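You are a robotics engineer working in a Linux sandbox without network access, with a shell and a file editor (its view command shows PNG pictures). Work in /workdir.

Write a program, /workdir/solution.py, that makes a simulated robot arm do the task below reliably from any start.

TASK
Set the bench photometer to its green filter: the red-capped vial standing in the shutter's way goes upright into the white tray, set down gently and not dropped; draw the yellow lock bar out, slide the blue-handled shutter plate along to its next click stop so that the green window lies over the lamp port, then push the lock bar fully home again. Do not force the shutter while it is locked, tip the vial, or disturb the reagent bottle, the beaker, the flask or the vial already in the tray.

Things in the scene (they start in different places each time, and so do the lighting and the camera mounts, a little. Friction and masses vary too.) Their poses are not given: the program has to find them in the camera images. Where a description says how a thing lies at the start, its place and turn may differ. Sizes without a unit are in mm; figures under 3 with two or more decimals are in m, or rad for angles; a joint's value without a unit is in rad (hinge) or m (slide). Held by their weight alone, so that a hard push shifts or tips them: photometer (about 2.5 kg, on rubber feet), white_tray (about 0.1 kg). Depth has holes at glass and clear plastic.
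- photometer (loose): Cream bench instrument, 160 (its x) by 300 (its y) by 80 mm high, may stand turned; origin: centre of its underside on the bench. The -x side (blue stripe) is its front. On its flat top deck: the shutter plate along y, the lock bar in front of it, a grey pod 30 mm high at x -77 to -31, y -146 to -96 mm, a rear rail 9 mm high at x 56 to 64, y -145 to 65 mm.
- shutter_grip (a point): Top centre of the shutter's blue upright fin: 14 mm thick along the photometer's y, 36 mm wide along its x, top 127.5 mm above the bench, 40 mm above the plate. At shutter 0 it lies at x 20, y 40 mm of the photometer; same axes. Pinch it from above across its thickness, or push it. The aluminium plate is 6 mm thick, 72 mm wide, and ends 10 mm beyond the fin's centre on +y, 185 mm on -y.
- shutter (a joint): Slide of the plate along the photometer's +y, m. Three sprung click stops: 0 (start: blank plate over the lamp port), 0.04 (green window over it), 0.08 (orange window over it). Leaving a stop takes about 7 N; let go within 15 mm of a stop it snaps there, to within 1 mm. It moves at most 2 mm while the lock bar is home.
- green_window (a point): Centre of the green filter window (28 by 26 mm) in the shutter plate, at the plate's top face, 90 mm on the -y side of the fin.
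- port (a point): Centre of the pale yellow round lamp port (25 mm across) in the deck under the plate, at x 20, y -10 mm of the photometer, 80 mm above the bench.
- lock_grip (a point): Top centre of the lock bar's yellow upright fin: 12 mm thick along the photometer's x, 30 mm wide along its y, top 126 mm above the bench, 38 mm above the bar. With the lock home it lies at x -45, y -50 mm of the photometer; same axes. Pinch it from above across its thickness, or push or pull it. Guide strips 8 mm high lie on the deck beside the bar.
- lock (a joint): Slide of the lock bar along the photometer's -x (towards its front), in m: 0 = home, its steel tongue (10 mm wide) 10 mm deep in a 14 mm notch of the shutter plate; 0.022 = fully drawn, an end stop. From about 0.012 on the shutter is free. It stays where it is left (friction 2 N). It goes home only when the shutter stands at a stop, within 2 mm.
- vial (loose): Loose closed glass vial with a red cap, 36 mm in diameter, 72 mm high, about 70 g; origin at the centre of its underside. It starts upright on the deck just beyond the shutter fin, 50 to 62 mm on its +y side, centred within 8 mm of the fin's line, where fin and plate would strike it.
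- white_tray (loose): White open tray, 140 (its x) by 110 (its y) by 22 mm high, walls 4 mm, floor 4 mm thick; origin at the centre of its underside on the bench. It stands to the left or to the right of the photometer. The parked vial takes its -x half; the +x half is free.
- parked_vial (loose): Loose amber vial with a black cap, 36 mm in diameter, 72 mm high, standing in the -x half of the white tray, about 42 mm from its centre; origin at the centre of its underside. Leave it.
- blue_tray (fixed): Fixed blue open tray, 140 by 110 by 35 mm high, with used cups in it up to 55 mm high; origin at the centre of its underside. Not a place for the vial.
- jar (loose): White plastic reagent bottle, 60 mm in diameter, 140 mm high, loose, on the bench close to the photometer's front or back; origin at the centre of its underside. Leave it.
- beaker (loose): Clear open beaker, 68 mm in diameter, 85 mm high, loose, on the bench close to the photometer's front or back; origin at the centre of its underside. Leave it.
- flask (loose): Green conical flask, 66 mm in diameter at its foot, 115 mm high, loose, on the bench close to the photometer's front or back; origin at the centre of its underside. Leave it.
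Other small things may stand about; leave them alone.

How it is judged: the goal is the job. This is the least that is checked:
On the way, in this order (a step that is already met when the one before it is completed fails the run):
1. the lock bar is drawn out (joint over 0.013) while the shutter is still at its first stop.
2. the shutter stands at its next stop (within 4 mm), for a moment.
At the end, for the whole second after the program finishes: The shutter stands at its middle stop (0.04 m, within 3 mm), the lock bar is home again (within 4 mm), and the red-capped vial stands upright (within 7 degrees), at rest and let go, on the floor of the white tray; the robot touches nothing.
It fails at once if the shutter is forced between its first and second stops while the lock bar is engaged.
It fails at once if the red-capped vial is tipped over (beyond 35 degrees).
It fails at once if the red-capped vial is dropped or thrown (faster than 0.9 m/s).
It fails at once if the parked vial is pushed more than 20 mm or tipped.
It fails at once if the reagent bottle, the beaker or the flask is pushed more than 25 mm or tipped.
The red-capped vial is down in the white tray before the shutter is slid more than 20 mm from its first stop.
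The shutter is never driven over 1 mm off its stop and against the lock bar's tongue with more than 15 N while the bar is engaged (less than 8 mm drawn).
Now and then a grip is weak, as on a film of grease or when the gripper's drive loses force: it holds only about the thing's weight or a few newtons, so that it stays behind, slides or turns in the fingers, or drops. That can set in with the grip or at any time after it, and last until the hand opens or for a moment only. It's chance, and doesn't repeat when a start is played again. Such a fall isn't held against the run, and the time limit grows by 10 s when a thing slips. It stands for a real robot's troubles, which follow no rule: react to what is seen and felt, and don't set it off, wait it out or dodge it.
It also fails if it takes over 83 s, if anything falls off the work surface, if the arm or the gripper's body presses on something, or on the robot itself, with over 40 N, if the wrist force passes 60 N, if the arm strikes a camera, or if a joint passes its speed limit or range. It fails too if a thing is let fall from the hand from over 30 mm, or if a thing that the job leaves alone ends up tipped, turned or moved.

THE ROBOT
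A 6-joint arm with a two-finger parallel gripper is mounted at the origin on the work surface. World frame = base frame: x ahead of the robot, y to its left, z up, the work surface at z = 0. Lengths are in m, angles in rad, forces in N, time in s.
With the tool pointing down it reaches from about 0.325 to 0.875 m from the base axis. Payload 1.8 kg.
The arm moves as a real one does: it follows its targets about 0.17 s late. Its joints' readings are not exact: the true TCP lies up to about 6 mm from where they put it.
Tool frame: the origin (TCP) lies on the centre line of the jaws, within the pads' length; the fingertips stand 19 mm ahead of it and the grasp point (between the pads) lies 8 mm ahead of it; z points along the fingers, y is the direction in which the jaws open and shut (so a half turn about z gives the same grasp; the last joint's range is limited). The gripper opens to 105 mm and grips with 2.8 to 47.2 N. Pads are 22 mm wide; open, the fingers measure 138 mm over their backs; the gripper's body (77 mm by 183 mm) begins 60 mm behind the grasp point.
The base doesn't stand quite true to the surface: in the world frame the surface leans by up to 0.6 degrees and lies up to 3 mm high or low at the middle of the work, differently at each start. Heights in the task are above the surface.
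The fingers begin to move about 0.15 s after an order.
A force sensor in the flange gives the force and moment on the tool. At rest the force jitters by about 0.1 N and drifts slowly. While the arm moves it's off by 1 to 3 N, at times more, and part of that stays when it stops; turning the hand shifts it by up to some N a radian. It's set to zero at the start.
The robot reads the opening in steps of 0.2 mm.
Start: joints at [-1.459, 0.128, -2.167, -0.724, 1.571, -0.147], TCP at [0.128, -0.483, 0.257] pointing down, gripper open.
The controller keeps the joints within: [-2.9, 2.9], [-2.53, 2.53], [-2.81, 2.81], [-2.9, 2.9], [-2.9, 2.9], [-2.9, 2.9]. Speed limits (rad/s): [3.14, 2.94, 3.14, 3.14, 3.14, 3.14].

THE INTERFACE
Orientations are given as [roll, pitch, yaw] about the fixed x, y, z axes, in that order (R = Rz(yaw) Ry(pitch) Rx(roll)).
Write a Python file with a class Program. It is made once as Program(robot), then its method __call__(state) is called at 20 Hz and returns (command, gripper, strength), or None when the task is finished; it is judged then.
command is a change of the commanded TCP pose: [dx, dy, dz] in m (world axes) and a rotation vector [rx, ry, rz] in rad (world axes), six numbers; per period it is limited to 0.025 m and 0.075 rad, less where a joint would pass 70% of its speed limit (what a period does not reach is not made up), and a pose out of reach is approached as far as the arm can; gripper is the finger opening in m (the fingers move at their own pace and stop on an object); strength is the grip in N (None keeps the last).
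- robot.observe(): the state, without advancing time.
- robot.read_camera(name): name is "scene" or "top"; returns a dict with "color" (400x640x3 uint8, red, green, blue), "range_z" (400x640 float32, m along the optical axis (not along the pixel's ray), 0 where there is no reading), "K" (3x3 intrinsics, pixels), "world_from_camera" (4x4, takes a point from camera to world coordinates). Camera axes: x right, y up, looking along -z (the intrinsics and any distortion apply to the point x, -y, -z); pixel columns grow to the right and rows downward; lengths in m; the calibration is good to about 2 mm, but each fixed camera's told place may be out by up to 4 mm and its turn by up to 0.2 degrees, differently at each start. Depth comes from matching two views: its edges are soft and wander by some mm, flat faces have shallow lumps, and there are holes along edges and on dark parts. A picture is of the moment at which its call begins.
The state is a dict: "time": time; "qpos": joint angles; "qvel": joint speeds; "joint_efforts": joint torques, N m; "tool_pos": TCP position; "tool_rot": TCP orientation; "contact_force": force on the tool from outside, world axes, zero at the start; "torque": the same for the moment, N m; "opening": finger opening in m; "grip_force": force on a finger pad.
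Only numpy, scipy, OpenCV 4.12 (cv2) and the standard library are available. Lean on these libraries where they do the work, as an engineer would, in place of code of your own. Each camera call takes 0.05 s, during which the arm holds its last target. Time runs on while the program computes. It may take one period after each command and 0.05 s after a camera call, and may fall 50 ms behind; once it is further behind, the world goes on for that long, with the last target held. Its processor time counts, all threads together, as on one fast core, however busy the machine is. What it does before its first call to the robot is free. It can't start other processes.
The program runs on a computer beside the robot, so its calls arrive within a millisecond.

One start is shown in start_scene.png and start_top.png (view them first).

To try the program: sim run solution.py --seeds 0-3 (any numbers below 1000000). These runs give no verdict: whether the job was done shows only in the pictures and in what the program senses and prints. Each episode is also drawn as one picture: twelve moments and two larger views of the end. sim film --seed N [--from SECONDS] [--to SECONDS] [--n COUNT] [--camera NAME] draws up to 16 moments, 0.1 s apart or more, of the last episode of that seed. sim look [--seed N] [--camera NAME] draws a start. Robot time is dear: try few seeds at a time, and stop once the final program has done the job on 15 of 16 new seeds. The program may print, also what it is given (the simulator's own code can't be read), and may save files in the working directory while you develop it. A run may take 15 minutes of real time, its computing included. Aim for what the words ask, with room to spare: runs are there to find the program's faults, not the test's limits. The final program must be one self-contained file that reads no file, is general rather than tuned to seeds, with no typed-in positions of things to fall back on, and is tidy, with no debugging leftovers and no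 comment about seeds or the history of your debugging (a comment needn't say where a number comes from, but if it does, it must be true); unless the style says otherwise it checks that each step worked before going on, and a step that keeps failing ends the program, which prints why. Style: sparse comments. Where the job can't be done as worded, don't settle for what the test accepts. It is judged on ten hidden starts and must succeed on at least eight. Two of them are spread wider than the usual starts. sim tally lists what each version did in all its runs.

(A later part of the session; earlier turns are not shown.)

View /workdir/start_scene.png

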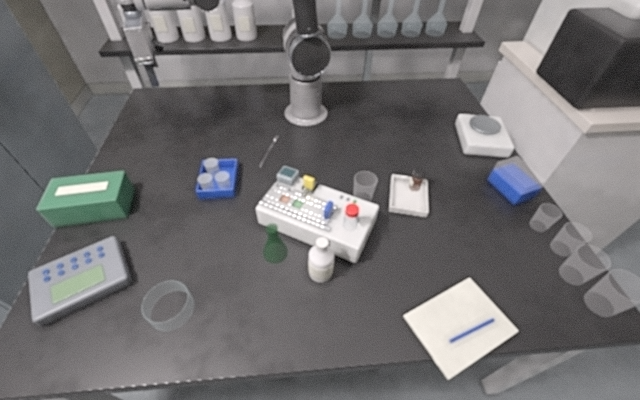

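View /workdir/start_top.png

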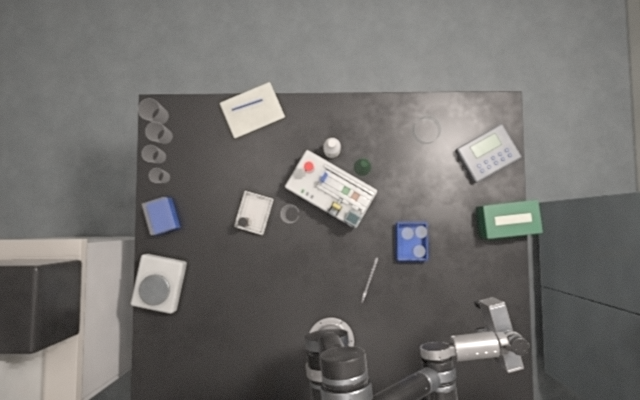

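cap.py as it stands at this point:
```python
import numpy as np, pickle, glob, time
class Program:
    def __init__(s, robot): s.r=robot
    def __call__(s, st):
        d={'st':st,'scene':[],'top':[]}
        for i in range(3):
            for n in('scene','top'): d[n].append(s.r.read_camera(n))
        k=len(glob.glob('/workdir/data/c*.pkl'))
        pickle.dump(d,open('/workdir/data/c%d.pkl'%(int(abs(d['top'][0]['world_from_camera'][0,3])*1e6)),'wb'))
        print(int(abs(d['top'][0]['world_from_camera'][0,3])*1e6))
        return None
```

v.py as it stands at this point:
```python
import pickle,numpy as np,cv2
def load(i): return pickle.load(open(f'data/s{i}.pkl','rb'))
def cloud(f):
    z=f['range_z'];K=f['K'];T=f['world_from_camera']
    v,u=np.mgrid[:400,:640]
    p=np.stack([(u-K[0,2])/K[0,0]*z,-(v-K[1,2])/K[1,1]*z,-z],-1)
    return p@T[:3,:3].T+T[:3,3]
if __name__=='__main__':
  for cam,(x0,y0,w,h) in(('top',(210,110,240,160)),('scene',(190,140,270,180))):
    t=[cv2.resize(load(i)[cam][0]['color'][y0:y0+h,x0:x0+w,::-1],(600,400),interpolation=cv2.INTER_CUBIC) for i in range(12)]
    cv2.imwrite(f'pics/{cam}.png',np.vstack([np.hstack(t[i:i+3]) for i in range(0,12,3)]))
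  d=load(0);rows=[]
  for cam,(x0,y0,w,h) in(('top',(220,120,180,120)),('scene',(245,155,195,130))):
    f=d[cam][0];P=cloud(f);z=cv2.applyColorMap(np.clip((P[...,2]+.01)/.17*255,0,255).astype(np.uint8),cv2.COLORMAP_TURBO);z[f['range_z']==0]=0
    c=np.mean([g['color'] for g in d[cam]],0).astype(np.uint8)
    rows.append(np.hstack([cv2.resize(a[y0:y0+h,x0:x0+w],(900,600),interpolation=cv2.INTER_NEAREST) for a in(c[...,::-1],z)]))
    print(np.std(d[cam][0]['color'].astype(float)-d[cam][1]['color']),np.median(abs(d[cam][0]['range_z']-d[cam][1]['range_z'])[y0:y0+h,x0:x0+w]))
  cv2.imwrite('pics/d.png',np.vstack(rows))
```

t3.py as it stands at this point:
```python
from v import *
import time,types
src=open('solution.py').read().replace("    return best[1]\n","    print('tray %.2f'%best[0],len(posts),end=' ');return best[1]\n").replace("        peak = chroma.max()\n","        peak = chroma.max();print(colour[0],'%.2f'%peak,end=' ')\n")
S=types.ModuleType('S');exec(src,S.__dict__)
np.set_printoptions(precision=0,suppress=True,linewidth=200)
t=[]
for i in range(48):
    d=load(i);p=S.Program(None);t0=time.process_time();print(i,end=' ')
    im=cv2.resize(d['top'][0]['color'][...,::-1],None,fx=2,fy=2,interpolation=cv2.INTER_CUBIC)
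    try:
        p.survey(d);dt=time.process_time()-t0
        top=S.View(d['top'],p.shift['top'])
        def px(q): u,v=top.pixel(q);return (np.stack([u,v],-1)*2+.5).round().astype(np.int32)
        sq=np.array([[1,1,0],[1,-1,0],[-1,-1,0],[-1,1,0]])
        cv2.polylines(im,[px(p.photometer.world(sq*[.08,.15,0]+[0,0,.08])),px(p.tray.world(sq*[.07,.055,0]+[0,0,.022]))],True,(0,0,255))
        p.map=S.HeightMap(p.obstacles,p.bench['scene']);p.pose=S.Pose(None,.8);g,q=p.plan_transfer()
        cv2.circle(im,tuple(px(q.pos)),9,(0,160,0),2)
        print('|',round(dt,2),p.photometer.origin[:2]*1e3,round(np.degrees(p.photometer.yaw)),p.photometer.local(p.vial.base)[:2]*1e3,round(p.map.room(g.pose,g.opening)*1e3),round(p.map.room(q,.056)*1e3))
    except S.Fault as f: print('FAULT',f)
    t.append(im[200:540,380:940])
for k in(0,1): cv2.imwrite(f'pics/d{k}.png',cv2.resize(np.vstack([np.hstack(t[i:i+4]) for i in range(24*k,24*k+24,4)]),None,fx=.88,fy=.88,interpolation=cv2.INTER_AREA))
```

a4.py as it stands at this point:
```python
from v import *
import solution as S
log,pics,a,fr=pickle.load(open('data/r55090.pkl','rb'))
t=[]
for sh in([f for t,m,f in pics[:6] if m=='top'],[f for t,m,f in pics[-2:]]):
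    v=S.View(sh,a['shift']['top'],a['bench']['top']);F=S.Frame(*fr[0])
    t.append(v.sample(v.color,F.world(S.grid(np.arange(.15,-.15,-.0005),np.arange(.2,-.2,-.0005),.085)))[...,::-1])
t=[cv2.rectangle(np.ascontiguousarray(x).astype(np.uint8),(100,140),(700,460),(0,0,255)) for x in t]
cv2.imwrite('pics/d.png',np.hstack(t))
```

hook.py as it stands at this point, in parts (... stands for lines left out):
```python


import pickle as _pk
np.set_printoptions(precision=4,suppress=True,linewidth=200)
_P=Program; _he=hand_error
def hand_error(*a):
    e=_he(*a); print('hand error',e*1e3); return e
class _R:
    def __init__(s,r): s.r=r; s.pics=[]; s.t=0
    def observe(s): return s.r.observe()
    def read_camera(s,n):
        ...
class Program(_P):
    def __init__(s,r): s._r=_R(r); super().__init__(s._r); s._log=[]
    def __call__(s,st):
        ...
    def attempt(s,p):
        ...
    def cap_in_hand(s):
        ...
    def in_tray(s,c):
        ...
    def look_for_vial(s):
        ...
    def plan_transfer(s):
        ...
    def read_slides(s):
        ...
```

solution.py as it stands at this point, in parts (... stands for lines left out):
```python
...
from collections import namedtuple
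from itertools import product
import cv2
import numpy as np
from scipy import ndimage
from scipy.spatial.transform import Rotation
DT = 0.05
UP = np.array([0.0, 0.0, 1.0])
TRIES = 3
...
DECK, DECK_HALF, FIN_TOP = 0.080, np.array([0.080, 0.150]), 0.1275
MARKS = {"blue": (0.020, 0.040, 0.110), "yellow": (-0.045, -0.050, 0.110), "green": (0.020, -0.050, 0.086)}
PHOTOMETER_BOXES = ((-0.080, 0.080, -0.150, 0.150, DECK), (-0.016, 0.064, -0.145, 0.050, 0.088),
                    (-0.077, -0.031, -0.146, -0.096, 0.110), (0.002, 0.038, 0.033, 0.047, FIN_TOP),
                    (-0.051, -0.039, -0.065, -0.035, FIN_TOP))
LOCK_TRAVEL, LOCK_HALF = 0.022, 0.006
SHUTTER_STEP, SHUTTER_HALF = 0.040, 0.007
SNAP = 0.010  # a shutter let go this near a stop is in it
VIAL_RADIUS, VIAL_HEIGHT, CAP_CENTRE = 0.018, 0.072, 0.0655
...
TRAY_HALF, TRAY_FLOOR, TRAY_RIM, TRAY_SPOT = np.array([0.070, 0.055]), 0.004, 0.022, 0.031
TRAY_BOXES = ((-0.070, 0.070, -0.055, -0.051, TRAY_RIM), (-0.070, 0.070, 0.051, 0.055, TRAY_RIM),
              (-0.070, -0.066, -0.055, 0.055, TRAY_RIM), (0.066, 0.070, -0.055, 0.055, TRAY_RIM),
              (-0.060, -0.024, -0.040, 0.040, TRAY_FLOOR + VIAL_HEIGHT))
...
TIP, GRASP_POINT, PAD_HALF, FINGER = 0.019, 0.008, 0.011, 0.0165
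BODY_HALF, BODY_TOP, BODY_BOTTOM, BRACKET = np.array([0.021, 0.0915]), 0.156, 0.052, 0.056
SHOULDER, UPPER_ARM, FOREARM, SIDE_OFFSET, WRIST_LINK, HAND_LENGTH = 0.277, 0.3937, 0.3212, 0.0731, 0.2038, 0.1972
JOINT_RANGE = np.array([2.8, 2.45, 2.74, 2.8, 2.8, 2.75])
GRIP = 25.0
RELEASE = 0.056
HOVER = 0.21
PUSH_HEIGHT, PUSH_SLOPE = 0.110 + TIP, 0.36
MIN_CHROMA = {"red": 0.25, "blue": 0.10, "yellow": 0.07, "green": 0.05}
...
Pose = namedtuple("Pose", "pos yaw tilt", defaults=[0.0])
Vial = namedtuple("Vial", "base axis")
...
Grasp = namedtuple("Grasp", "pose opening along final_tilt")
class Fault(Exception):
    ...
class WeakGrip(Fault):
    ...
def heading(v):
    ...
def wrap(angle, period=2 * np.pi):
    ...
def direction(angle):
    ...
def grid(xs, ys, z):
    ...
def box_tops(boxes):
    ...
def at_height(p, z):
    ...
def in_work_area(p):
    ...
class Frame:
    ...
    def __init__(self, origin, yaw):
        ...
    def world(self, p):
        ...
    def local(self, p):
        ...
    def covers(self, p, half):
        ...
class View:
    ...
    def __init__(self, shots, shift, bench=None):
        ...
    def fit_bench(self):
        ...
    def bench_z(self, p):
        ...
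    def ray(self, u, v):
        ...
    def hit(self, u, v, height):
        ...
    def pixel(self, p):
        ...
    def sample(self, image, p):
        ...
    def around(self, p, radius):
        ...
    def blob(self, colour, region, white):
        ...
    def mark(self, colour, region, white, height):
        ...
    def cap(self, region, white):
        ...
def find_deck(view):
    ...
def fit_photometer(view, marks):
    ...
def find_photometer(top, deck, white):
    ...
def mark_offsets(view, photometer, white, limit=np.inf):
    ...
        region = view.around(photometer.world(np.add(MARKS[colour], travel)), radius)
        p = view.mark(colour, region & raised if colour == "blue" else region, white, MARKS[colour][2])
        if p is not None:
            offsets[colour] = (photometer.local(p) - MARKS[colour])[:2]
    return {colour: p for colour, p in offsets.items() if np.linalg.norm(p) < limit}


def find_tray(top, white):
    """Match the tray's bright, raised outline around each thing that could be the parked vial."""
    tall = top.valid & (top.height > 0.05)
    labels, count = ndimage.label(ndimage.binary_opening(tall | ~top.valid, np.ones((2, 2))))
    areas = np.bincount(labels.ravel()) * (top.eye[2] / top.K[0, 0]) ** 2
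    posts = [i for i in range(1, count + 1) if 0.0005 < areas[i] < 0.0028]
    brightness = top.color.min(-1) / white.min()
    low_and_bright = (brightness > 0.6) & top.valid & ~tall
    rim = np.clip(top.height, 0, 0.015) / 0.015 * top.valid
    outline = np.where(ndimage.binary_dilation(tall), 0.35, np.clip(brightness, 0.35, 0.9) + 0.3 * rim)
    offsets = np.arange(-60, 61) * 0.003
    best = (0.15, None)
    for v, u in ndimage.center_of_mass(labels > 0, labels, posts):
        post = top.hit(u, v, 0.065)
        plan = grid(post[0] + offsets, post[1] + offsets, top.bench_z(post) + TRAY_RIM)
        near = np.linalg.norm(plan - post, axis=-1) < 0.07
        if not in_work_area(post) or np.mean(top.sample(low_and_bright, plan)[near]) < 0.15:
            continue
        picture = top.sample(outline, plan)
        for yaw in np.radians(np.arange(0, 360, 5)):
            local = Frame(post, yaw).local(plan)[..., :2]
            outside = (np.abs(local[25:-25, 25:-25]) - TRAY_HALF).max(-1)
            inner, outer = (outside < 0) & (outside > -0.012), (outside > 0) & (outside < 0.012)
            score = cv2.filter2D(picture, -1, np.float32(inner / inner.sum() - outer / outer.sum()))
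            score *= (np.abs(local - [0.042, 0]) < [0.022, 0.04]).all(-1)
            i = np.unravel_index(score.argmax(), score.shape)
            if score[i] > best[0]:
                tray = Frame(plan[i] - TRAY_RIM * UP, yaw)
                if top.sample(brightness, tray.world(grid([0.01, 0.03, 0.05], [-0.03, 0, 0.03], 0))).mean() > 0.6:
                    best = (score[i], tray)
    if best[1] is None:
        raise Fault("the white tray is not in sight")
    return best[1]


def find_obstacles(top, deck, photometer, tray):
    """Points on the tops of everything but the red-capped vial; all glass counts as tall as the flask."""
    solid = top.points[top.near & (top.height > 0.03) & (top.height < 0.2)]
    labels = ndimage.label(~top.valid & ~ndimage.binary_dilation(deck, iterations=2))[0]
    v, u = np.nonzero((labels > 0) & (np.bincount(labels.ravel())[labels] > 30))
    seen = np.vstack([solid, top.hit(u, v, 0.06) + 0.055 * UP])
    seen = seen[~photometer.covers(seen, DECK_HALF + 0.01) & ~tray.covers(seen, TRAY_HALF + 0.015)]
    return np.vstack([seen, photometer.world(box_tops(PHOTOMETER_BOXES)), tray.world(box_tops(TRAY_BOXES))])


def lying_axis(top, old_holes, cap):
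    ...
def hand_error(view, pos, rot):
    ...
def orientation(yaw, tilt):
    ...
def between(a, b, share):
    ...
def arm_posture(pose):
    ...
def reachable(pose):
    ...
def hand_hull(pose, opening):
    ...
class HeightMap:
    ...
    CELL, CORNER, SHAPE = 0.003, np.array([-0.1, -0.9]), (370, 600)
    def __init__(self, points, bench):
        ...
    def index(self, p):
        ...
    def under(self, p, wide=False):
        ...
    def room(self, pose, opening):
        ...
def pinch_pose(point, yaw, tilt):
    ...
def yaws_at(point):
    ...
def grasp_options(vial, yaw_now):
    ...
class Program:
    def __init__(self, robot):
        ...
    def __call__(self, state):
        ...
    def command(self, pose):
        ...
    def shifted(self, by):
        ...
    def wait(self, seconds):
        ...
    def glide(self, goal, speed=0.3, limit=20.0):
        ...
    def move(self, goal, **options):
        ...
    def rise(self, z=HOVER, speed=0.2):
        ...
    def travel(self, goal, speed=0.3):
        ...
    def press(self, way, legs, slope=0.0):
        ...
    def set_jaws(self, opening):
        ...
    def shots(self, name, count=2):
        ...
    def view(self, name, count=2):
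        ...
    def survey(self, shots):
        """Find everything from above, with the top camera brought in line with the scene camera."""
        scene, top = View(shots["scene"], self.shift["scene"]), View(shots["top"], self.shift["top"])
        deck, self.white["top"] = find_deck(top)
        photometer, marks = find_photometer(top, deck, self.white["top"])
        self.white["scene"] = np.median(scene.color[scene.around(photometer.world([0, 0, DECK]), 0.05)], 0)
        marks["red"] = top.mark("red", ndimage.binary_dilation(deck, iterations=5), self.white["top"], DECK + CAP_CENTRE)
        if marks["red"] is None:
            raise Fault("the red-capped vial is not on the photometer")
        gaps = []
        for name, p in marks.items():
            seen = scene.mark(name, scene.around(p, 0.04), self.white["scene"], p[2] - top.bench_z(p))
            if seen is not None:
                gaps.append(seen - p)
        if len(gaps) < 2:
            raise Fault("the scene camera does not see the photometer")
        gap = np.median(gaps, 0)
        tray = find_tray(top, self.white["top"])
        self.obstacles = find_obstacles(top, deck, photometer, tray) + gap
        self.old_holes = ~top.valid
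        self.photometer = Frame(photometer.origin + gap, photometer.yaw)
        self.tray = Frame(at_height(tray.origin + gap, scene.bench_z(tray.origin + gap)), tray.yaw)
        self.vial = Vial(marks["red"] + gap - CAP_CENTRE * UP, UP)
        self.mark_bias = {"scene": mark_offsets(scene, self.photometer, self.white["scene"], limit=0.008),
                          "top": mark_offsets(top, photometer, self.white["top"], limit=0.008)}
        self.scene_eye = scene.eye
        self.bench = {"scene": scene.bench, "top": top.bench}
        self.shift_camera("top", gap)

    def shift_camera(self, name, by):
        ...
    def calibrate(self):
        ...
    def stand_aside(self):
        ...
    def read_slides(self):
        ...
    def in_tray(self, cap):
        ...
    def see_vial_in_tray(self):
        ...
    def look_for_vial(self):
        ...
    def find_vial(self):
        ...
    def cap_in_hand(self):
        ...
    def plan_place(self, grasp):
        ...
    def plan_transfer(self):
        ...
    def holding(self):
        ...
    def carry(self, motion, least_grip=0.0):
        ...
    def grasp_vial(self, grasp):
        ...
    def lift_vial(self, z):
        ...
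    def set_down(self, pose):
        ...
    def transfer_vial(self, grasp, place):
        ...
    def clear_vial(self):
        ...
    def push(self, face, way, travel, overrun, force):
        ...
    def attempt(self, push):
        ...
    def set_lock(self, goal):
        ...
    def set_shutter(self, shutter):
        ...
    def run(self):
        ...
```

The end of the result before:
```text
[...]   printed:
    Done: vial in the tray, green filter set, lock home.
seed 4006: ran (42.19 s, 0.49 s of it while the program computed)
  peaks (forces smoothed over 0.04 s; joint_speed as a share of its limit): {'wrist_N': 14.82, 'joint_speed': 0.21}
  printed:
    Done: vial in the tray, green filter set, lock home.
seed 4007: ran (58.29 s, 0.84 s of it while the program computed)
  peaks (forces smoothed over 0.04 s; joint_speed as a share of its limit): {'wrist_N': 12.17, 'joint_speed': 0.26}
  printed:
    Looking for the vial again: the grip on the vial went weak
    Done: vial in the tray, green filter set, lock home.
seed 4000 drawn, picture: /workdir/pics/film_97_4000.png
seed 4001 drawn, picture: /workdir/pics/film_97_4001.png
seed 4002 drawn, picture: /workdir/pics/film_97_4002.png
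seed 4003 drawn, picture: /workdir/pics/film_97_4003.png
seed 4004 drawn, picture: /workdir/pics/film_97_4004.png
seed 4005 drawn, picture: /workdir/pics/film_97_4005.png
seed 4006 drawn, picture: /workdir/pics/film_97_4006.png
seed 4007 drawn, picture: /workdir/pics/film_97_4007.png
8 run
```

```bash
cd /workdir; sim run solution.py --seeds 4008-4015 | grep -v drawn; python3 - <<'E'
import cv2,glob,numpy as np
fs=[sorted(glob.glob(f'pics/film_*_{s}.png'))[-1] for s in range(4000,4016)]
for k in (0,1):
    t=[]
    for f in fs[8*k:8*k+8]:
        im=cv2.imread(f)
        a=cv2.resize(im[70:195,50:250],(500,312),interpolation=cv2.INTER_CUBIC)
        b=cv2.resize(im[815:1065,700:1100],(500,312),interpolation=cv2.INTER_CUBIC)
        x=np.hstack([a,b]);cv2.putText(x,f[-8:-4],(5,20),0,.7,(0,255,255),2);t.append(x)
    cv2.imwrite(f'pics/d{k}.png',np.vstack([np.hstack(t[i:i+2]) for i in range(0,8,2)]))
E
sim tally | tail -25
```

View /workdir/pics/d0.png

View /workdir/pics/d1.png

```text
seed 4008: ran (46.63 s, 1.27 s of it while the program computed)
  peaks (forces smoothed over 0.04 s; joint_speed as a share of its limit): {'wrist_N': 12.4, 'joint_speed': 0.3}
  printed:
    Done: vial in the tray, green filter set, lock home.
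seed 4009: ran (43.82 s, 0.87 s of it while the program computed)
  peaks (forces smoothed over 0.04 s; joint_speed as a share of its limit): {'wrist_N': 13.81, 'joint_speed': 0.23}
  printed:
    Done: vial in the tray, green filter set, lock home.
seed 4010: ran (43.61 s, 0.66 s of it while the program computed)
  peaks (forces smoothed over 0.04 s; joint_speed as a share of its limit): {'wrist_N': 17.05, 'joint_speed': 0.33}
  printed:
    Done: vial in the tray, green filter set, lock home.
seed 4011: ran (44.32 s, 0.87 s of it while the program computed)
  peaks (forces smoothed over 0.04 s; joint_speed as a share of its limit): {'wrist_N': 15.77, 'joint_speed': 0.28}
  printed:
    Done: vial in the tray, green filter set, lock home.
seed 4012: ran (55.97 s, 1.52 s of it while the program computed)
  peaks (forces smoothed over 0.04 s; joint_speed as a share of its limit): {'wrist_N': 11.94, 'joint_speed': 0.31}
  printed:
    Looking for the vial again: the grip on the vial went weak
    Done: vial in the tray, green filter set, lock home.
seed 4013: ran (43.12 s, 0.67 s of it while the program computed)
  peaks (forces smoothed over 0.04 s; joint_speed as a share of its limit): {'wrist_N': 13.73, 'joint_speed': 0.27}
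  printed:
    Done: vial in the tray, green filter set, lock home.
seed 4014: ran (44.11 s, 0.81 s of it while the program computed)
  peaks (forces smoothed over 0.04 s; joint_speed as a share of its limit): {'wrist_N': 14.22, 'joint_speed': 0.35}
  printed:
    Done: vial in the tray, green filter set, lock home.
seed 4015: ran (45.48 s, 1.12 s of it while the program computed)
  peaks (forces smoothed over 0.04 s; joint_speed as a share of its limit): {'wrist_N': 12.53, 'joint_speed': 0.35}
  printed:
    Done: vial in the tray, green filter set, lock home.
8 run
versions 1-4: 50 runs
version 5, dbg.py: 10 runs, on seeds 3-12; peak wrist force 9 N, highest fall 0 mm, largest shift of a thing to be left alone 0 mm
version 6, dbg.py: 4 runs, on seeds 3-6; peak wrist force 2 N, highest fall 124 mm, largest shift of a thing to be left alone 0 mm
version 7, dbg.py: 1 runs, on seeds 4; peak wrist force 12 N, highest fall 112 mm, largest shift of a thing to be left alone 1 mm
version 8, dbg.py: 1 runs, on seeds 9; peak wrist force 11 N, highest fall 0 mm, largest shift of a thing to be left alone 0 mm
version 9, dbg.py: 1 runs, on seeds 13; peak wrist force 4 N, highest fall 0 mm, largest shift of a thing to be left alone 0 mm
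version 10, dbg.py: 2 runs, on seeds 14-15; peak wrist force 1 N, highest fall 152 mm, largest shift of a thing to be left alone 0 mm
version 11, solution.py: 8 runs, on seeds 2000-2007; peak wrist force 14 N, highest fall 0 mm, largest shift of a thing to be left alone 0 mm
version 12, dbg.py: 1 runs, on seeds 2003; peak wrist force 11 N, highest fall 0 mm, largest shift of a thing to be left alone 0 mm
version 13, dbg.py: 2 runs, on seeds 2003-2004; peak wrist force 13 N, highest fall 0 mm, largest shift of a thing to be left alone 0 mm
version 14, solution.py: 8 runs, on seeds 3000-3007; peak wrist force 16 N, highest fall 0 mm, largest shift of a thing to be left alone 0 mm
version 15, dbg.py: 1 runs, on seeds 3003; peak wrist force 16 N, highest fall 0 mm, largest shift of a thing to be left alone 0 mm
version 16, solution.py as it stands: 16 runs, on seeds 4000-4015; peak wrist force 19 N, highest fall 0 mm, largest shift of a thing to be left alone 0 mm
```

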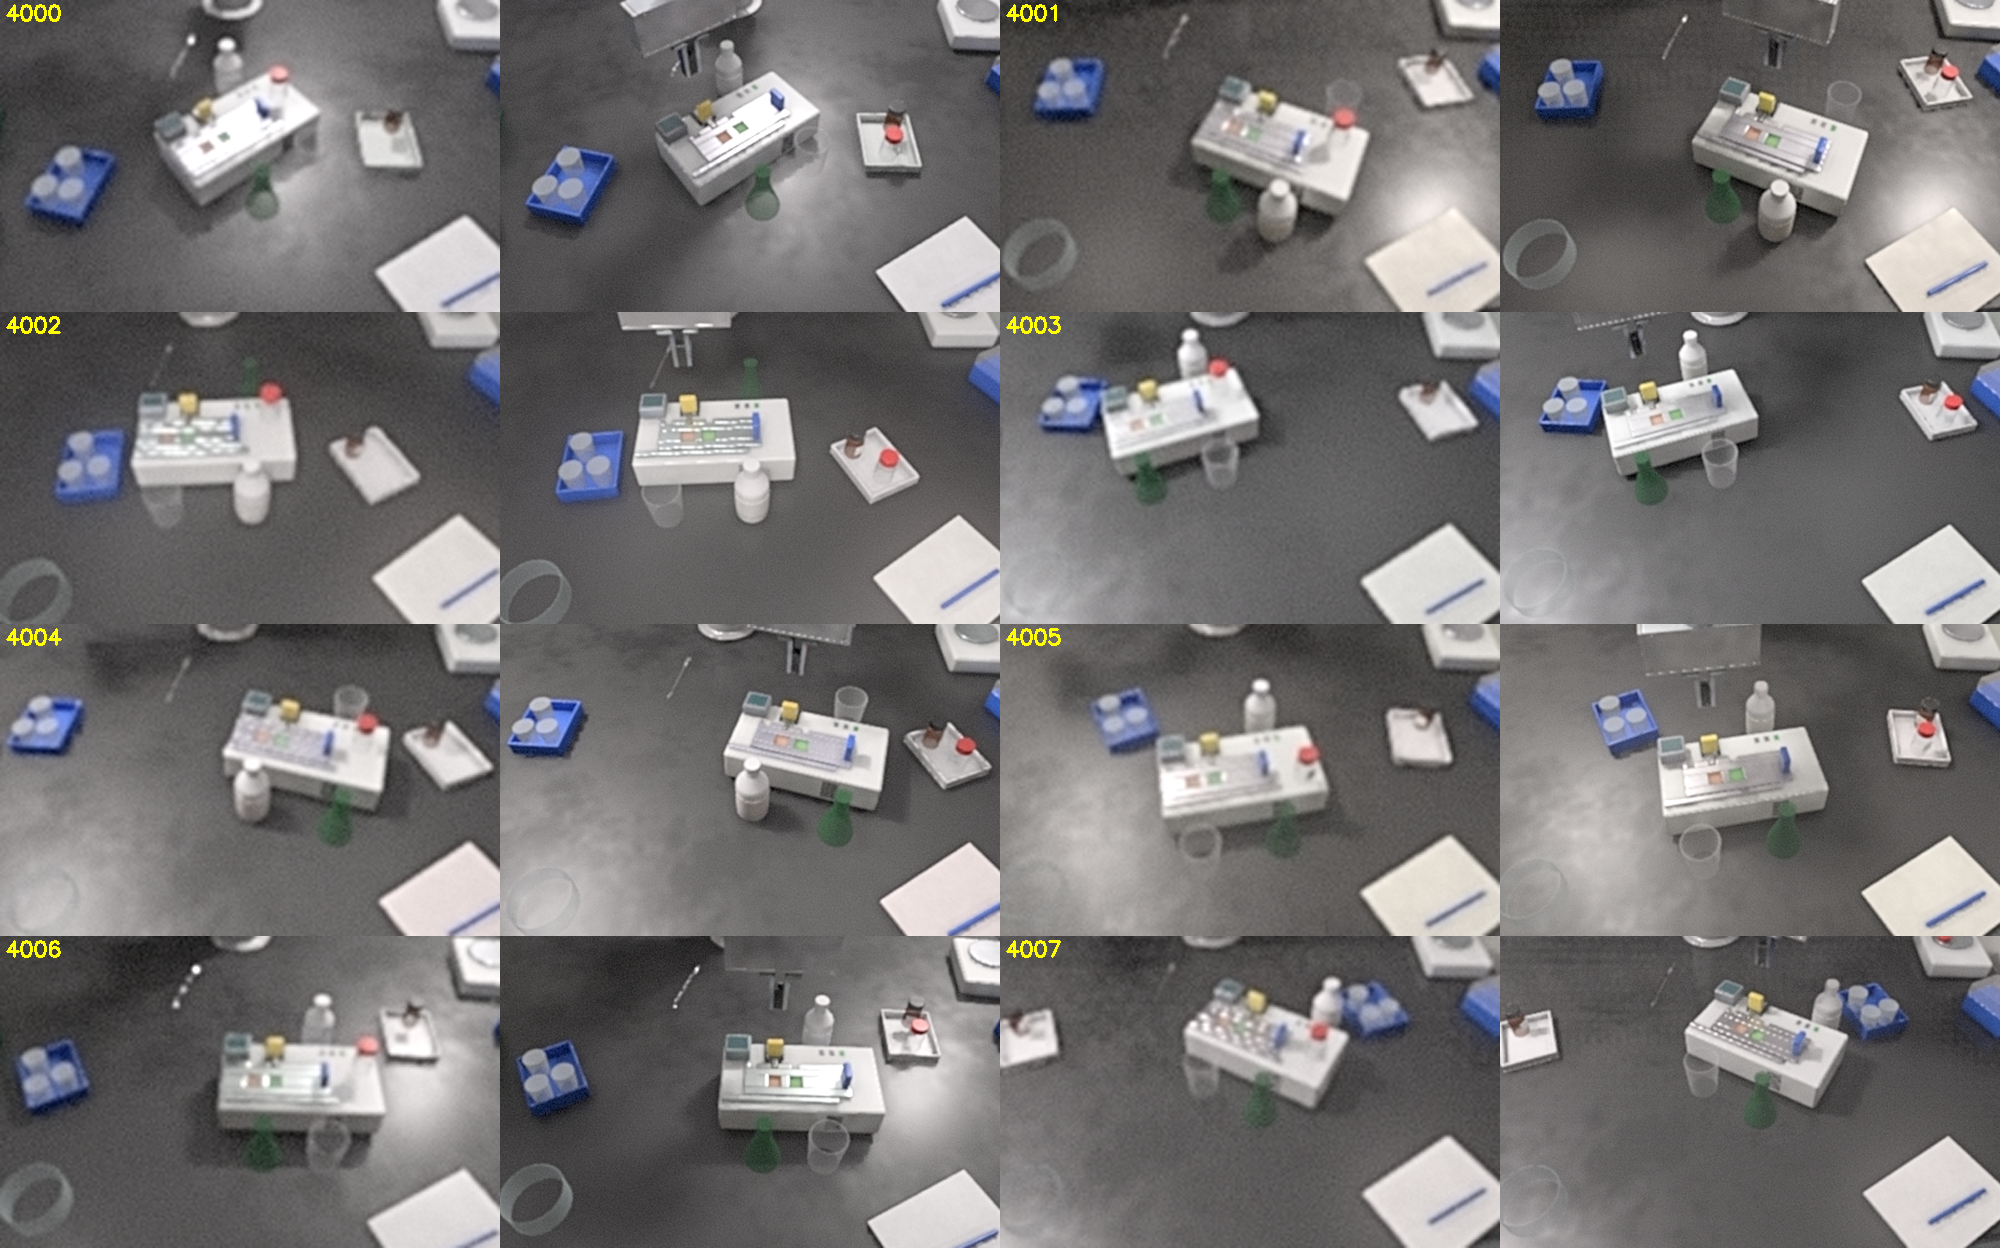

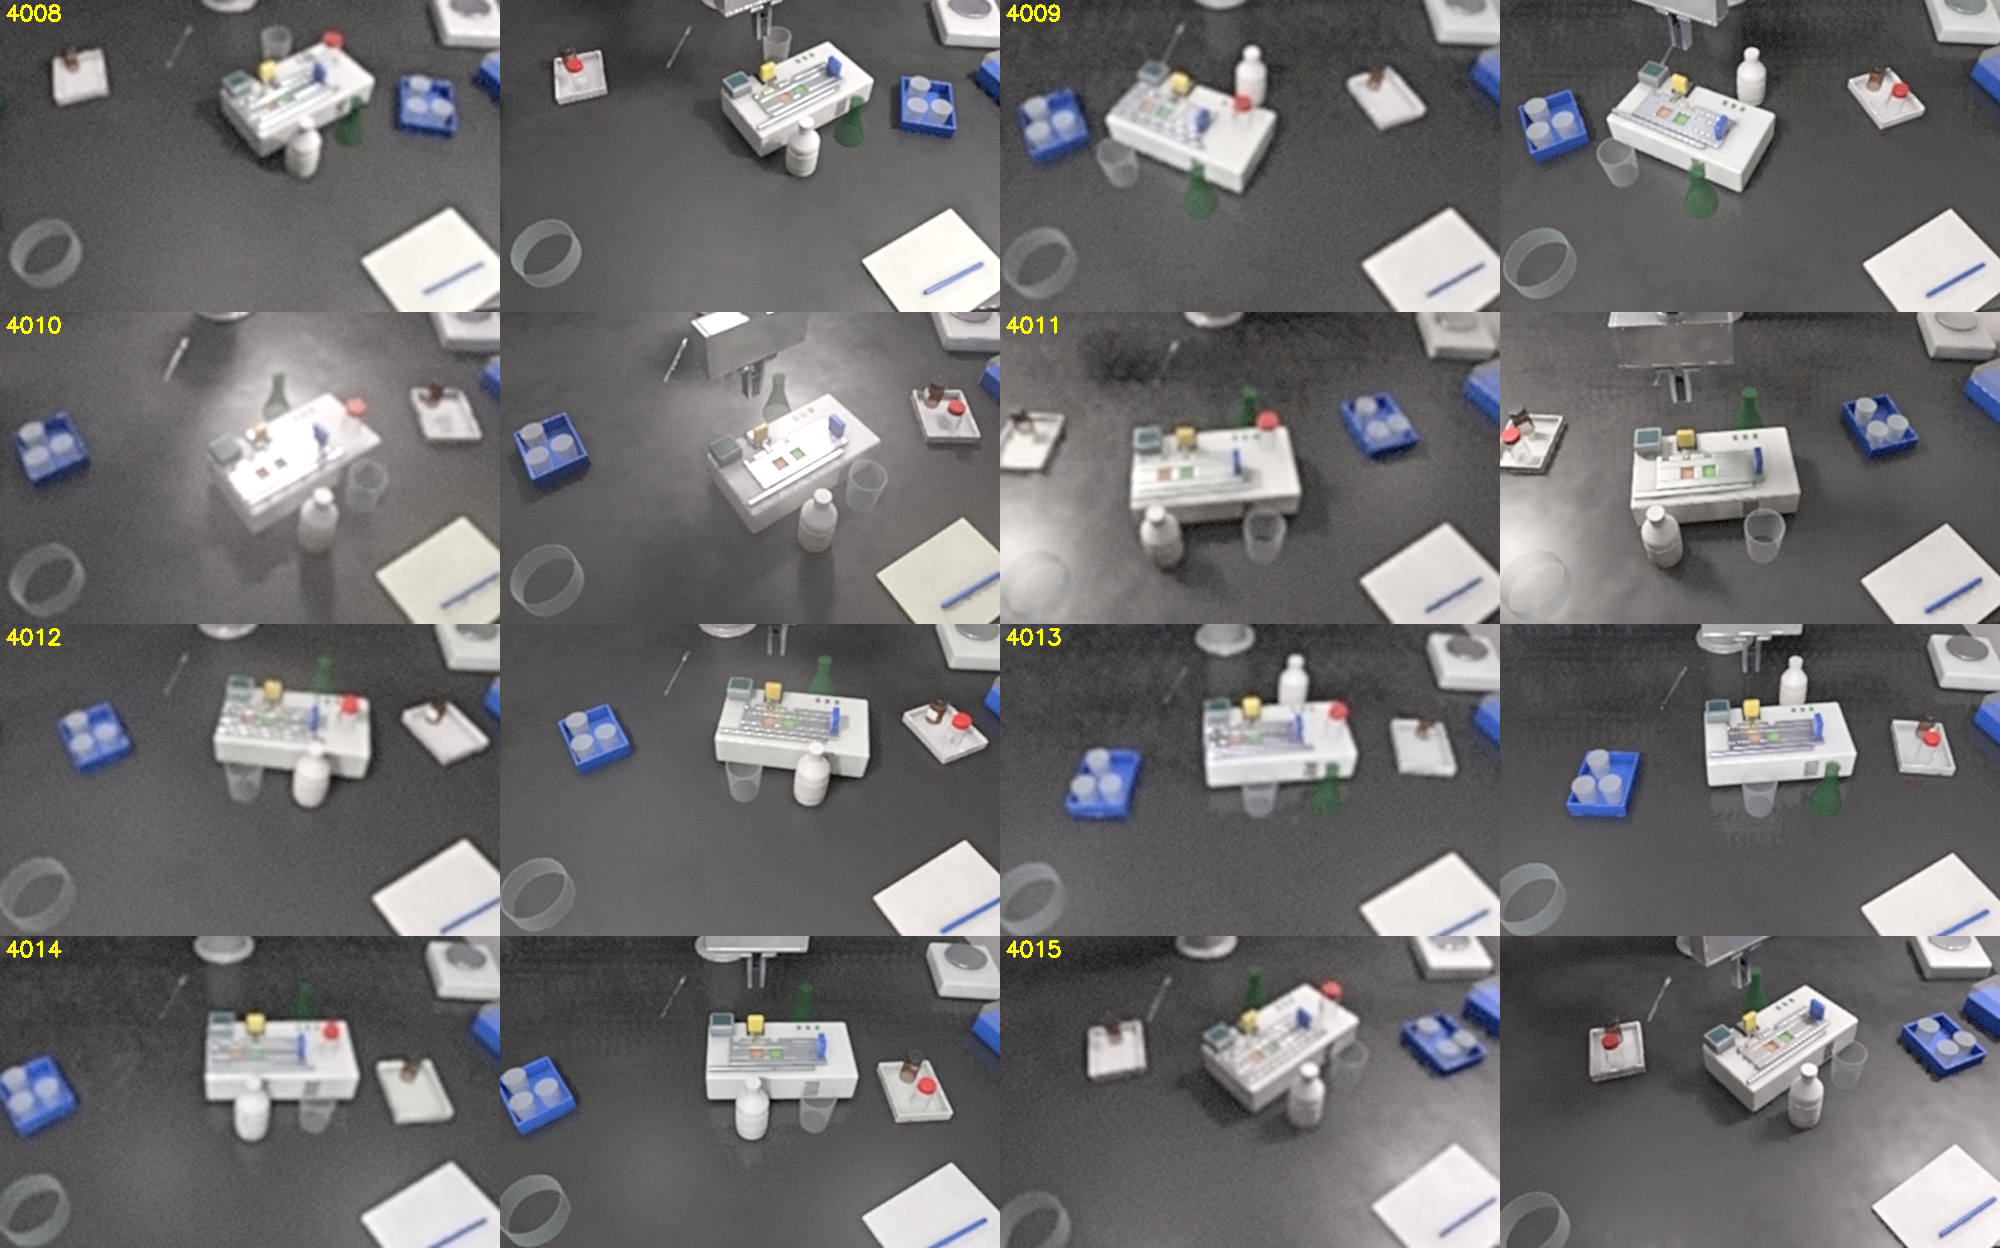

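```bash
cd /workdir; sim run cap.py --seeds 4007-4007 > caplog; mv data/c$(grep -E '^ +[0-9]+$' caplog | tr -d ' ').pkl data/s48.pkl; cat > a6.py <<'E'
from v import *
import types
src=open('solution.py').read().replace("        near = np.linalg.norm(plan - post","        print('post',post.round(3),round(areas[labels[int(v),int(u)]],4),in_work_area(post))\n        near = np.linalg.norm(plan - post").replace("best = (score[i], tray)","best = (score[i], tray);print('    ',score[i],tray.origin)")
S=types.ModuleType('S');exec(src,S.__dict__)
d=load(48);top=S.View(d['top'],np.zeros(3));deck,white=S.find_deck(top);S.find_tray(top,white)
z=cv2.applyColorMap(np.clip((top.height+.01)/.09*255,0,255).astype(np.uint8),cv2.COLORMAP_TURBO);z[~top.valid]=0
cv2.imwrite('pics/d.png',np.vstack([cv2.resize(a[100:340,100:560],None,fx=3,fy=3,interpolation=0) for a in(top.color.astype(np.uint8)[...,::-1],z)]))
E
python3 a6.py
```

View /workdir/pics/d.png

```text
post [ 0.928 -0.49   0.059] 0.0017 False
post [ 0.926 -0.646  0.058] 0.0023 False
post [ 0.928 -0.332  0.06 ] 0.0018 False
post [0.925 0.623 0.065] 0.0015 False
post [ 0.804 -0.388  0.06 ] 3.143 True
post [ 0.755 -0.331  0.061] 3.143 True
post [ 0.593 -0.084  0.063] 0.0014 True
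post [ 0.507 -1.119  0.058] 0.0006 False
post [0.467 0.715 0.068] 0.0014 True
post [0.389 0.306 0.066] 0.0018 True
post [0.383 0.785 0.069] 0.0006 True
     0.1590781 [0.3234736  0.80335451 0.00351761]
     0.18727803 [0.3234736  0.80635451 0.00351761]
post [ 0.361 -0.465  0.062] 0.0015 True
     0.20668113 [ 0.39693935 -0.44674888 -0.00299684]
post [0.156 0.716 0.069] 0.0006 True
post [-0.11   0.722  0.071] 0.0018 False
post [-0.147 -0.842  0.063] 0.0014 False
post [-0.143  0.804  0.071] 0.0015 False
```

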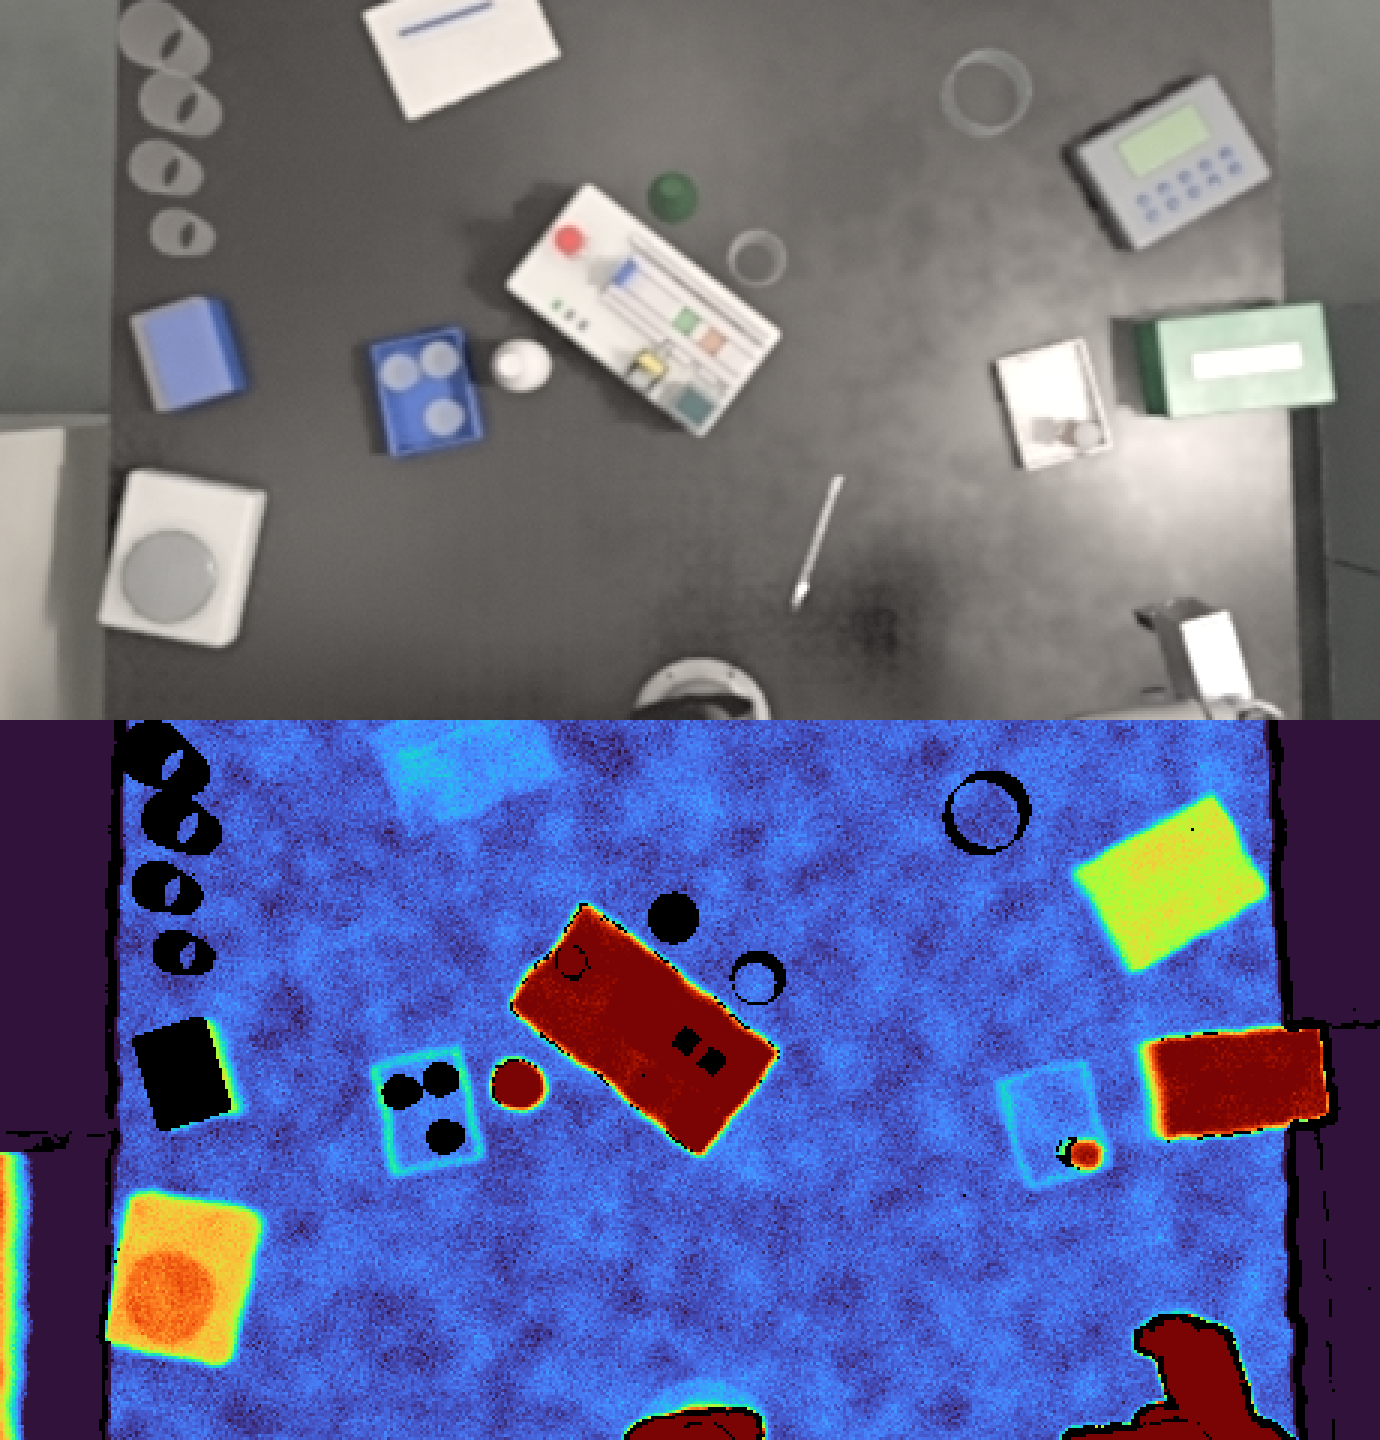

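```bash
cd /workdir; python3 - <<'E'
s=open('solution.py').read()
i=s.index('def find_tray');j=s.index('def find_obstacles')
s=s[:i]+'''def has_tray_shape(view, tray):
    """Whether the depth shows a floor and surroundings at bench level with a rim between them."""
    p = tray.local(view.points[view.near & view.around(tray.origin, 0.15)])
    p = p[p[:, 0] > -0.01]
    outside = (np.abs(p[:, :2]) - TRAY_HALF).max(1)
    floor, rim, bench = p[outside < -0.02, 2], p[np.abs(outside) < 0.012, 2], p[(outside > 0.015) & (outside < 0.03), 2]
    if min(len(floor), len(rim), len(bench)) < 20:
        return False
    floor, rim, bench = np.median(floor), np.percentile(rim, 85), np.percentile(bench, 35)
    return abs(floor - TRAY_FLOOR) < 0.01 and abs(bench) < 0.01 and 0.004 < rim - (floor + bench) / 2 < TRAY_RIM + 0.005


def tray_candidates(top, white):
    """Best matches of the tray's bright, ridged outline around things that could be the parked vial, best first."""
    tall = top.valid & (top.height > 0.05)
    labels, count = ndimage.label(ndimage.binary_opening(tall | ~top.valid, np.ones((2, 2))))
    areas = np.bincount(labels.ravel()) * (top.eye[2] / top.K[0, 0]) ** 2
    posts = [i for i in range(1, count + 1) if 0.0005 < areas[i] < 0.0028]
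    low = ~ndimage.binary_dilation(tall) & top.valid
    brightness = np.where(low, np.clip(top.color.min(-1) / white.min(), 0.35, 0.9), 0.35)
    relief = np.clip(top.height, -0.005, 0.02) / 0.02 * low
    offsets = np.arange(-60, 61) * 0.003
    found = []
    for v, u in ndimage.center_of_mass(labels > 0, labels, posts):
        post = top.hit(u, v, 0.065)
        plan = grid(post[0] + offsets, post[1] + offsets, top.bench_z(post) + TRAY_RIM)
        light, raised = top.sample(brightness, plan), top.sample(relief, plan)
        if not in_work_area(post) or np.mean(light[np.linalg.norm(plan - post, axis=-1) < 0.07] > 0.6) < 0.15:
            continue
        matches = []
        for yaw in np.radians(np.arange(0, 360, 5)):
            local = Frame(post, yaw).local(plan)[..., :2]
            outside = (np.abs(local[25:-25, 25:-25]) - TRAY_HALF).max(-1)
            inner, outer, wall, sides = (np.float32(band / band.sum()) for band in (
                np.abs(outside + 0.006) < 0.006, np.abs(outside - 0.006) < 0.006,
                np.abs(outside + 0.002) < 0.004, np.abs(np.abs(outside + 0.002) - 0.014) < 0.005))
            score = cv2.filter2D(light, -1, inner - outer) + cv2.filter2D(raised, -1, wall - sides)
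            score *= (np.abs(local - [0.042, 0]) < [0.022, 0.04]).all(-1)
            i = np.unravel_index(score.argmax(), score.shape)
            matches.append((score[i], Frame(plan[i] - TRAY_RIM * UP, yaw)))
        score, tray = max(matches, key=lambda match: match[0])
        free_half = tray.world(grid([0.01, 0.03, 0.05], [-0.03, 0, 0.03], 0))
        if score > 0.25 and top.sample(brightness, free_half).mean() > 0.6:
            found.append((score, tray))
    return [tray for _, tray in sorted(found, key=lambda match: -match[0])]


'''+s[j:]
a='''        tray = find_tray(top, self.white["top"])
'''
assert a in s
s=s.replace(a,'''        for tray in tray_candidates(top, self.white["top"]):
            self.tray = Frame(at_height(tray.origin + gap, scene.bench_z(tray.origin + gap)), tray.yaw)
            if has_tray_shape(top, tray) and has_tray_shape(scene, self.tray):
                break
        else:
            raise Fault("the white tray is not in sight")
''')
a='''        self.tray = Frame(at_height(tray.origin + gap, scene.bench_z(tray.origin + gap)), tray.yaw)
        self.vial'''
assert a in s
s=s.replace(a,"        self.vial")
open('solution.py','w').write(s)
E
cat > t4.py <<'E'
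from v import *
import types,time
src=open('solution.py').read().replace("        if score > 0.25","        if score>.15: print('%.2f%s'%(score,'' if top.sample(brightness, free_half).mean() > 0.6 else 'd'),end=' ')\n        if score > 0.25").replace("    return abs(floor - TRAY","    print('|',len(p),(np.array([floor,bench,rim-(floor+bench)/2])*1e3).round(1),end=' ')\n    return abs(floor - TRAY")
S=types.ModuleType('S');exec(src,S.__dict__)
O=types.ModuleType('O');exec(open('dbg.py').read().split('import pickle as')[0],O.__dict__)
np.set_printoptions(suppress=True)
for i in range(49):
    d=load(i);p=S.Program(None);o=O.Program(None);print(i,end=': ')
    try: t=time.process_time();p.survey(d);t=time.process_time()-t;o.survey(d);print('| vs old',((p.tray.world([.031,0,0])-o.tray.world([.031,0,0]))[:2]*1e3).round(),round(t,1))
    except S.Fault as f: print(f)
E
python3 t4.py
```

```text
0: 0.70d 0.71d 0.65 0.35d | 2606 [ 4.9 -1.5  8.4] | 3543 [ 3.4 -1.2 12.8] | vs old [0. 0.] 1.2
1: 0.64 0.27 0.28 | 2470 [ 3.9 -2.2  9.3] | 3945 [ 4.6 -1.6 14.9] | vs old [3. 0.] 0.9
2: 0.67d 0.67d 0.67d 0.74 0.23 0.46d 0.41d | 2447 [ 4.1 -0.8 10.2] | 4043 [ 3.5 -0.6 14.3] | vs old [0. 0.] 2.3
3: 0.74 0.29d 0.52d | 2476 [ 4.8  0.2 10.9] | 4210 [ 4.1  0.4 12.9] | vs old [-0. -3.] 1.1
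4: 0.37 0.66 0.48d 0.48d | 2476 [ 1.7 -2.6 10.1] | 3222 [ 3.8 -1.  13.3] | vs old [ 0. -3.] 1.4
5: 0.59 0.29d 0.29d 0.35d 0.39d | 2468 [ 4.5 -1.3  9.6] | 3573 [ 4.2  0.3 13.4] | vs old [ 3. -3.] 1.4
6: 0.62d 0.62d 0.32 0.62d 0.62 0.36d | 2568 [ 1.8 -1.   8.7] | 3264 [ 2.4 -2.  12.7] | vs old [3. 0.] 1.9
7: 0.64 | 2369 [2.1 0.5 8.9] | 4367 [ 3.4 -0.8 14.1] | vs old [0. 0.] 0.5
8: 0.70 0.50d 0.38d | 2572 [ 4.4 -1.   9.1] | 3008 [ 3.9 -0.6 13.7] | vs old [0. 0.] 0.9
9: 0.60d 0.66 0.27d | 2416 [ 3.4 -1.9 10.4] | 4110 [ 4.1 -0.3 14.5] | vs old [0. 0.] 0.9
10: 0.66 | 2470 [ 2.3 -1.1  9.6] | 3953 [ 4.1 -1.2 13.8] | vs old [3. 0.] 0.5
11: 0.70 0.30 | 2430 [ 4.6 -1.6 10. ] | 4240 [ 4.5 -0.2 13.6] | vs old [0. 0.] 0.7
12: 0.67d 0.65d 0.21d 0.65d 0.73 0.23d 0.29d 0.45d 0.38d | 2445 [ 4.2 -2.4  8.9] | 4349 [ 3.7 -0.8 14.3] | vs old [ 0. -3.] 2.9
13: 0.16d 0.15 0.29 0.68 0.52d 0.49d | 2451 [ 4.8 -1.4  8.9] | 3691 [ 3.6  0.2 14.3] | vs old [0. 0.] 1.9
14: 0.54 0.16 | 2435 [ 2.6 -0.9 10.7] | 5000 [ 3.8 -0.6 14.2] | vs old [0. 0.] 1.5
15: 0.65 0.33 | 2345 [ 2.5 -2.6  9.2] | 3542 [ 3.4 -0.5 14. ] | vs old [3. 0.] 1.3
16: 0.77 0.66d | 2562 [ 4.7 -0.5  9.7] | 3149 [ 4.3 -0.6 13.4] | vs old [0. 0.] 0.8
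17: 0.25 0.63 0.45d 0.40d | 2490 [ 2.5 -1.3  8.9] | 3587 [ 4.2 -0.8 13.3] | vs old [ 1. -3.] 1.7
18: 0.71 0.45d | 2603 [ 4.4 -0.7  9.1] | 3736 [ 3.5 -0.8 13.6] | vs old [ 3. -3.] 0.9
19: 0.60 0.27 0.20 0.57d | 2626 [ 2.2 -2.6  9.9] | 4012 [ 3.1 -0.4 13.4] | vs old [0. 0.] 1.4
20: 0.67 0.57d 0.58d | 2597 [ 4.2 -1.4 10. ] | 3566 [ 4.3 -0.5 14.2] | vs old [0. 0.] 1.3
21: 0.28d 0.67 0.62d 0.44d | 2606 [4.4 0.7 8. ] | 3547 [ 3.7 -0.2 12.4] | vs old [0. 0.] 1.5
22: 0.70 | 2487 [ 4.7 -0.8  8.5] | 3561 [ 3.9 -0.6 13.6] | vs old [ 0. -3.] 0.4
23: 0.80 0.57d | 2591 [ 3.6 -1.5 10.5] | 3294 [ 4.8 -0.1 13.9] | vs old [0. 0.] 0.7
24: 0.32 0.62 | 2610 [ 4.5 -1.3 10.7] | 3135 [ 3.7 -0.6 12.6] | vs old [0. 0.] 0.8
25: 0.59 0.59 0.58d 0.73 | 2523 [ 2.3 -1.2  9.5] | 2755 [ 4.3 -0.1 13.2] | vs old [ 0. -3.] 1.9
26: 0.65 0.30d 0.34d 0.55d | 2436 [ 2.4 -1.5 10.4] | 4015 [ 3.1 -0.8 14.6] | vs old [ 0. -3.] 1.2
27: 0.76 0.45d | 2600 [5.6 0.2 8.3] | 4414 [ 4.4 -0.1 12.8] | vs old [0. 0.] 1.0
28: 0.34 0.63 0.44d | 2447 [ 2.9 -2.3  8.6] | 3104 [ 2.9 -1.  13.3] | vs old [0. 0.] 0.9
29: 0.24d 0.73 | 2618 [ 5.4 -2.1 10.2] | 3256 [ 3.4 -0.9 13.4] | vs old [0. 0.] 0.9
30: 0.29d 0.67 | 2575 [ 3.  -1.6  8.3] | 3139 [ 5.1 -0.7 13.1] | vs old [-0. -3.] 0.9
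31: 0.22 0.53 0.26d 0.46d | 2571 [ 3.5 -0.6  8.9] | 3247 [ 4.1 -0.7 13.6] | vs old [0. 0.] 1.4
32: 0.15d 0.16d 0.64 0.30 0.51d | 2575 [ 3.4 -1.   8.4] | 3906 [ 3.5 -1.1 13.3] | vs old [0. 0.] 1.4
33: 0.69 0.48d 0.48d | 2410 [ 4.8 -1.5 10.3] | 4708 [ 3.4 -0.8 14.3] | vs old [0. 0.] 0.9
34: 0.77 0.30 0.60d | 2612 [ 3.1 -0.7 10.6] | 4287 [ 4.4 -0.6 14.4] | vs old [0. 0.] 0.9
35: 0.64 0.52d | 2435 [ 3.4 -0.1  9.5] | 3557 [ 2.7 -0.5 14.1] | vs old [0. 0.] 0.7
36: 0.69 0.25 | 2417 [ 3.9 -2.3  8.2] | 4419 [ 4.1 -0.5 12.2] | vs old [3. 0.] 0.8
37: 0.67 0.29d 0.27d 0.42d | 2457 [ 4.3 -1.5  8.7] | 3786 [ 3.4 -0.9 13.9] | vs old [ 0. -3.] 1.3
38: 0.67 0.32 | 2441 [ 3.2 -1.6 11.5] | 3438 [ 3.2 -0.8 14.1] | vs old [0. 0.] 0.7
39: 0.61d 0.71 | 2594 [ 3.9 -1.3  9.6] | 3155 [ 5.8 -0.9 12.7] | vs old [ 2. -1.] 1.1
40: 0.72 0.64 0.62 0.64d 0.32 0.37d | 2481 [ 2.9  0.4 10.7] | 4695 [ 3.6  0.2 14.1] | vs old [0. 0.] 1.8
41: 0.15d 0.30 0.72 0.39 | 2458 [ 1.5 -0.6  9.6] | 3862 [ 3.9  0.1 14.3] | vs old [0. 0.] 1.8
42: 0.70 0.28 0.32 0.54d | 2570 [ 5.  -0.7  8.1] | 3536 [ 4.5 -0.4 13.1] | vs old [ 0. -3.] 2.0
43: 0.76 | 2420 [ 3.9 -2.9  9.6] | 3716 [ 3.1 -1.1 14.6] | vs old [0. 0.] 0.6
44: 0.32 0.65 | 2491 [ 4.  -2.5  9.6] | 2674 [ 4.5  0.6 12.1] | vs old [0. 0.] 1.0
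45: 0.16 0.21 0.23d 0.74 0.65d | 2469 [ 5.3 -0.9  9.8] | 3576 [ 3.7 -1.  13.3] | vs old [ 0. -3.] 2.1
46: 0.73 0.37 | 2599 [ 2.9 -3.6  8.5] | 3661 [ 3.6 -1.2 12.9] | vs old [0. 0.] 0.8
47: 0.71 0.61d 0.22d 0.35d | 2438 [ 2.5  0.2 10. ] | 4479 [ 3.7 -0.4 14.4] | vs old [0. 0.] 1.8
48: 0.29d 0.51 | 2599 [ 3.6 -1.3 10.6] | 3885 [ 4.1 -0.6 12.6] | vs old [0. 0.] 0.7
```

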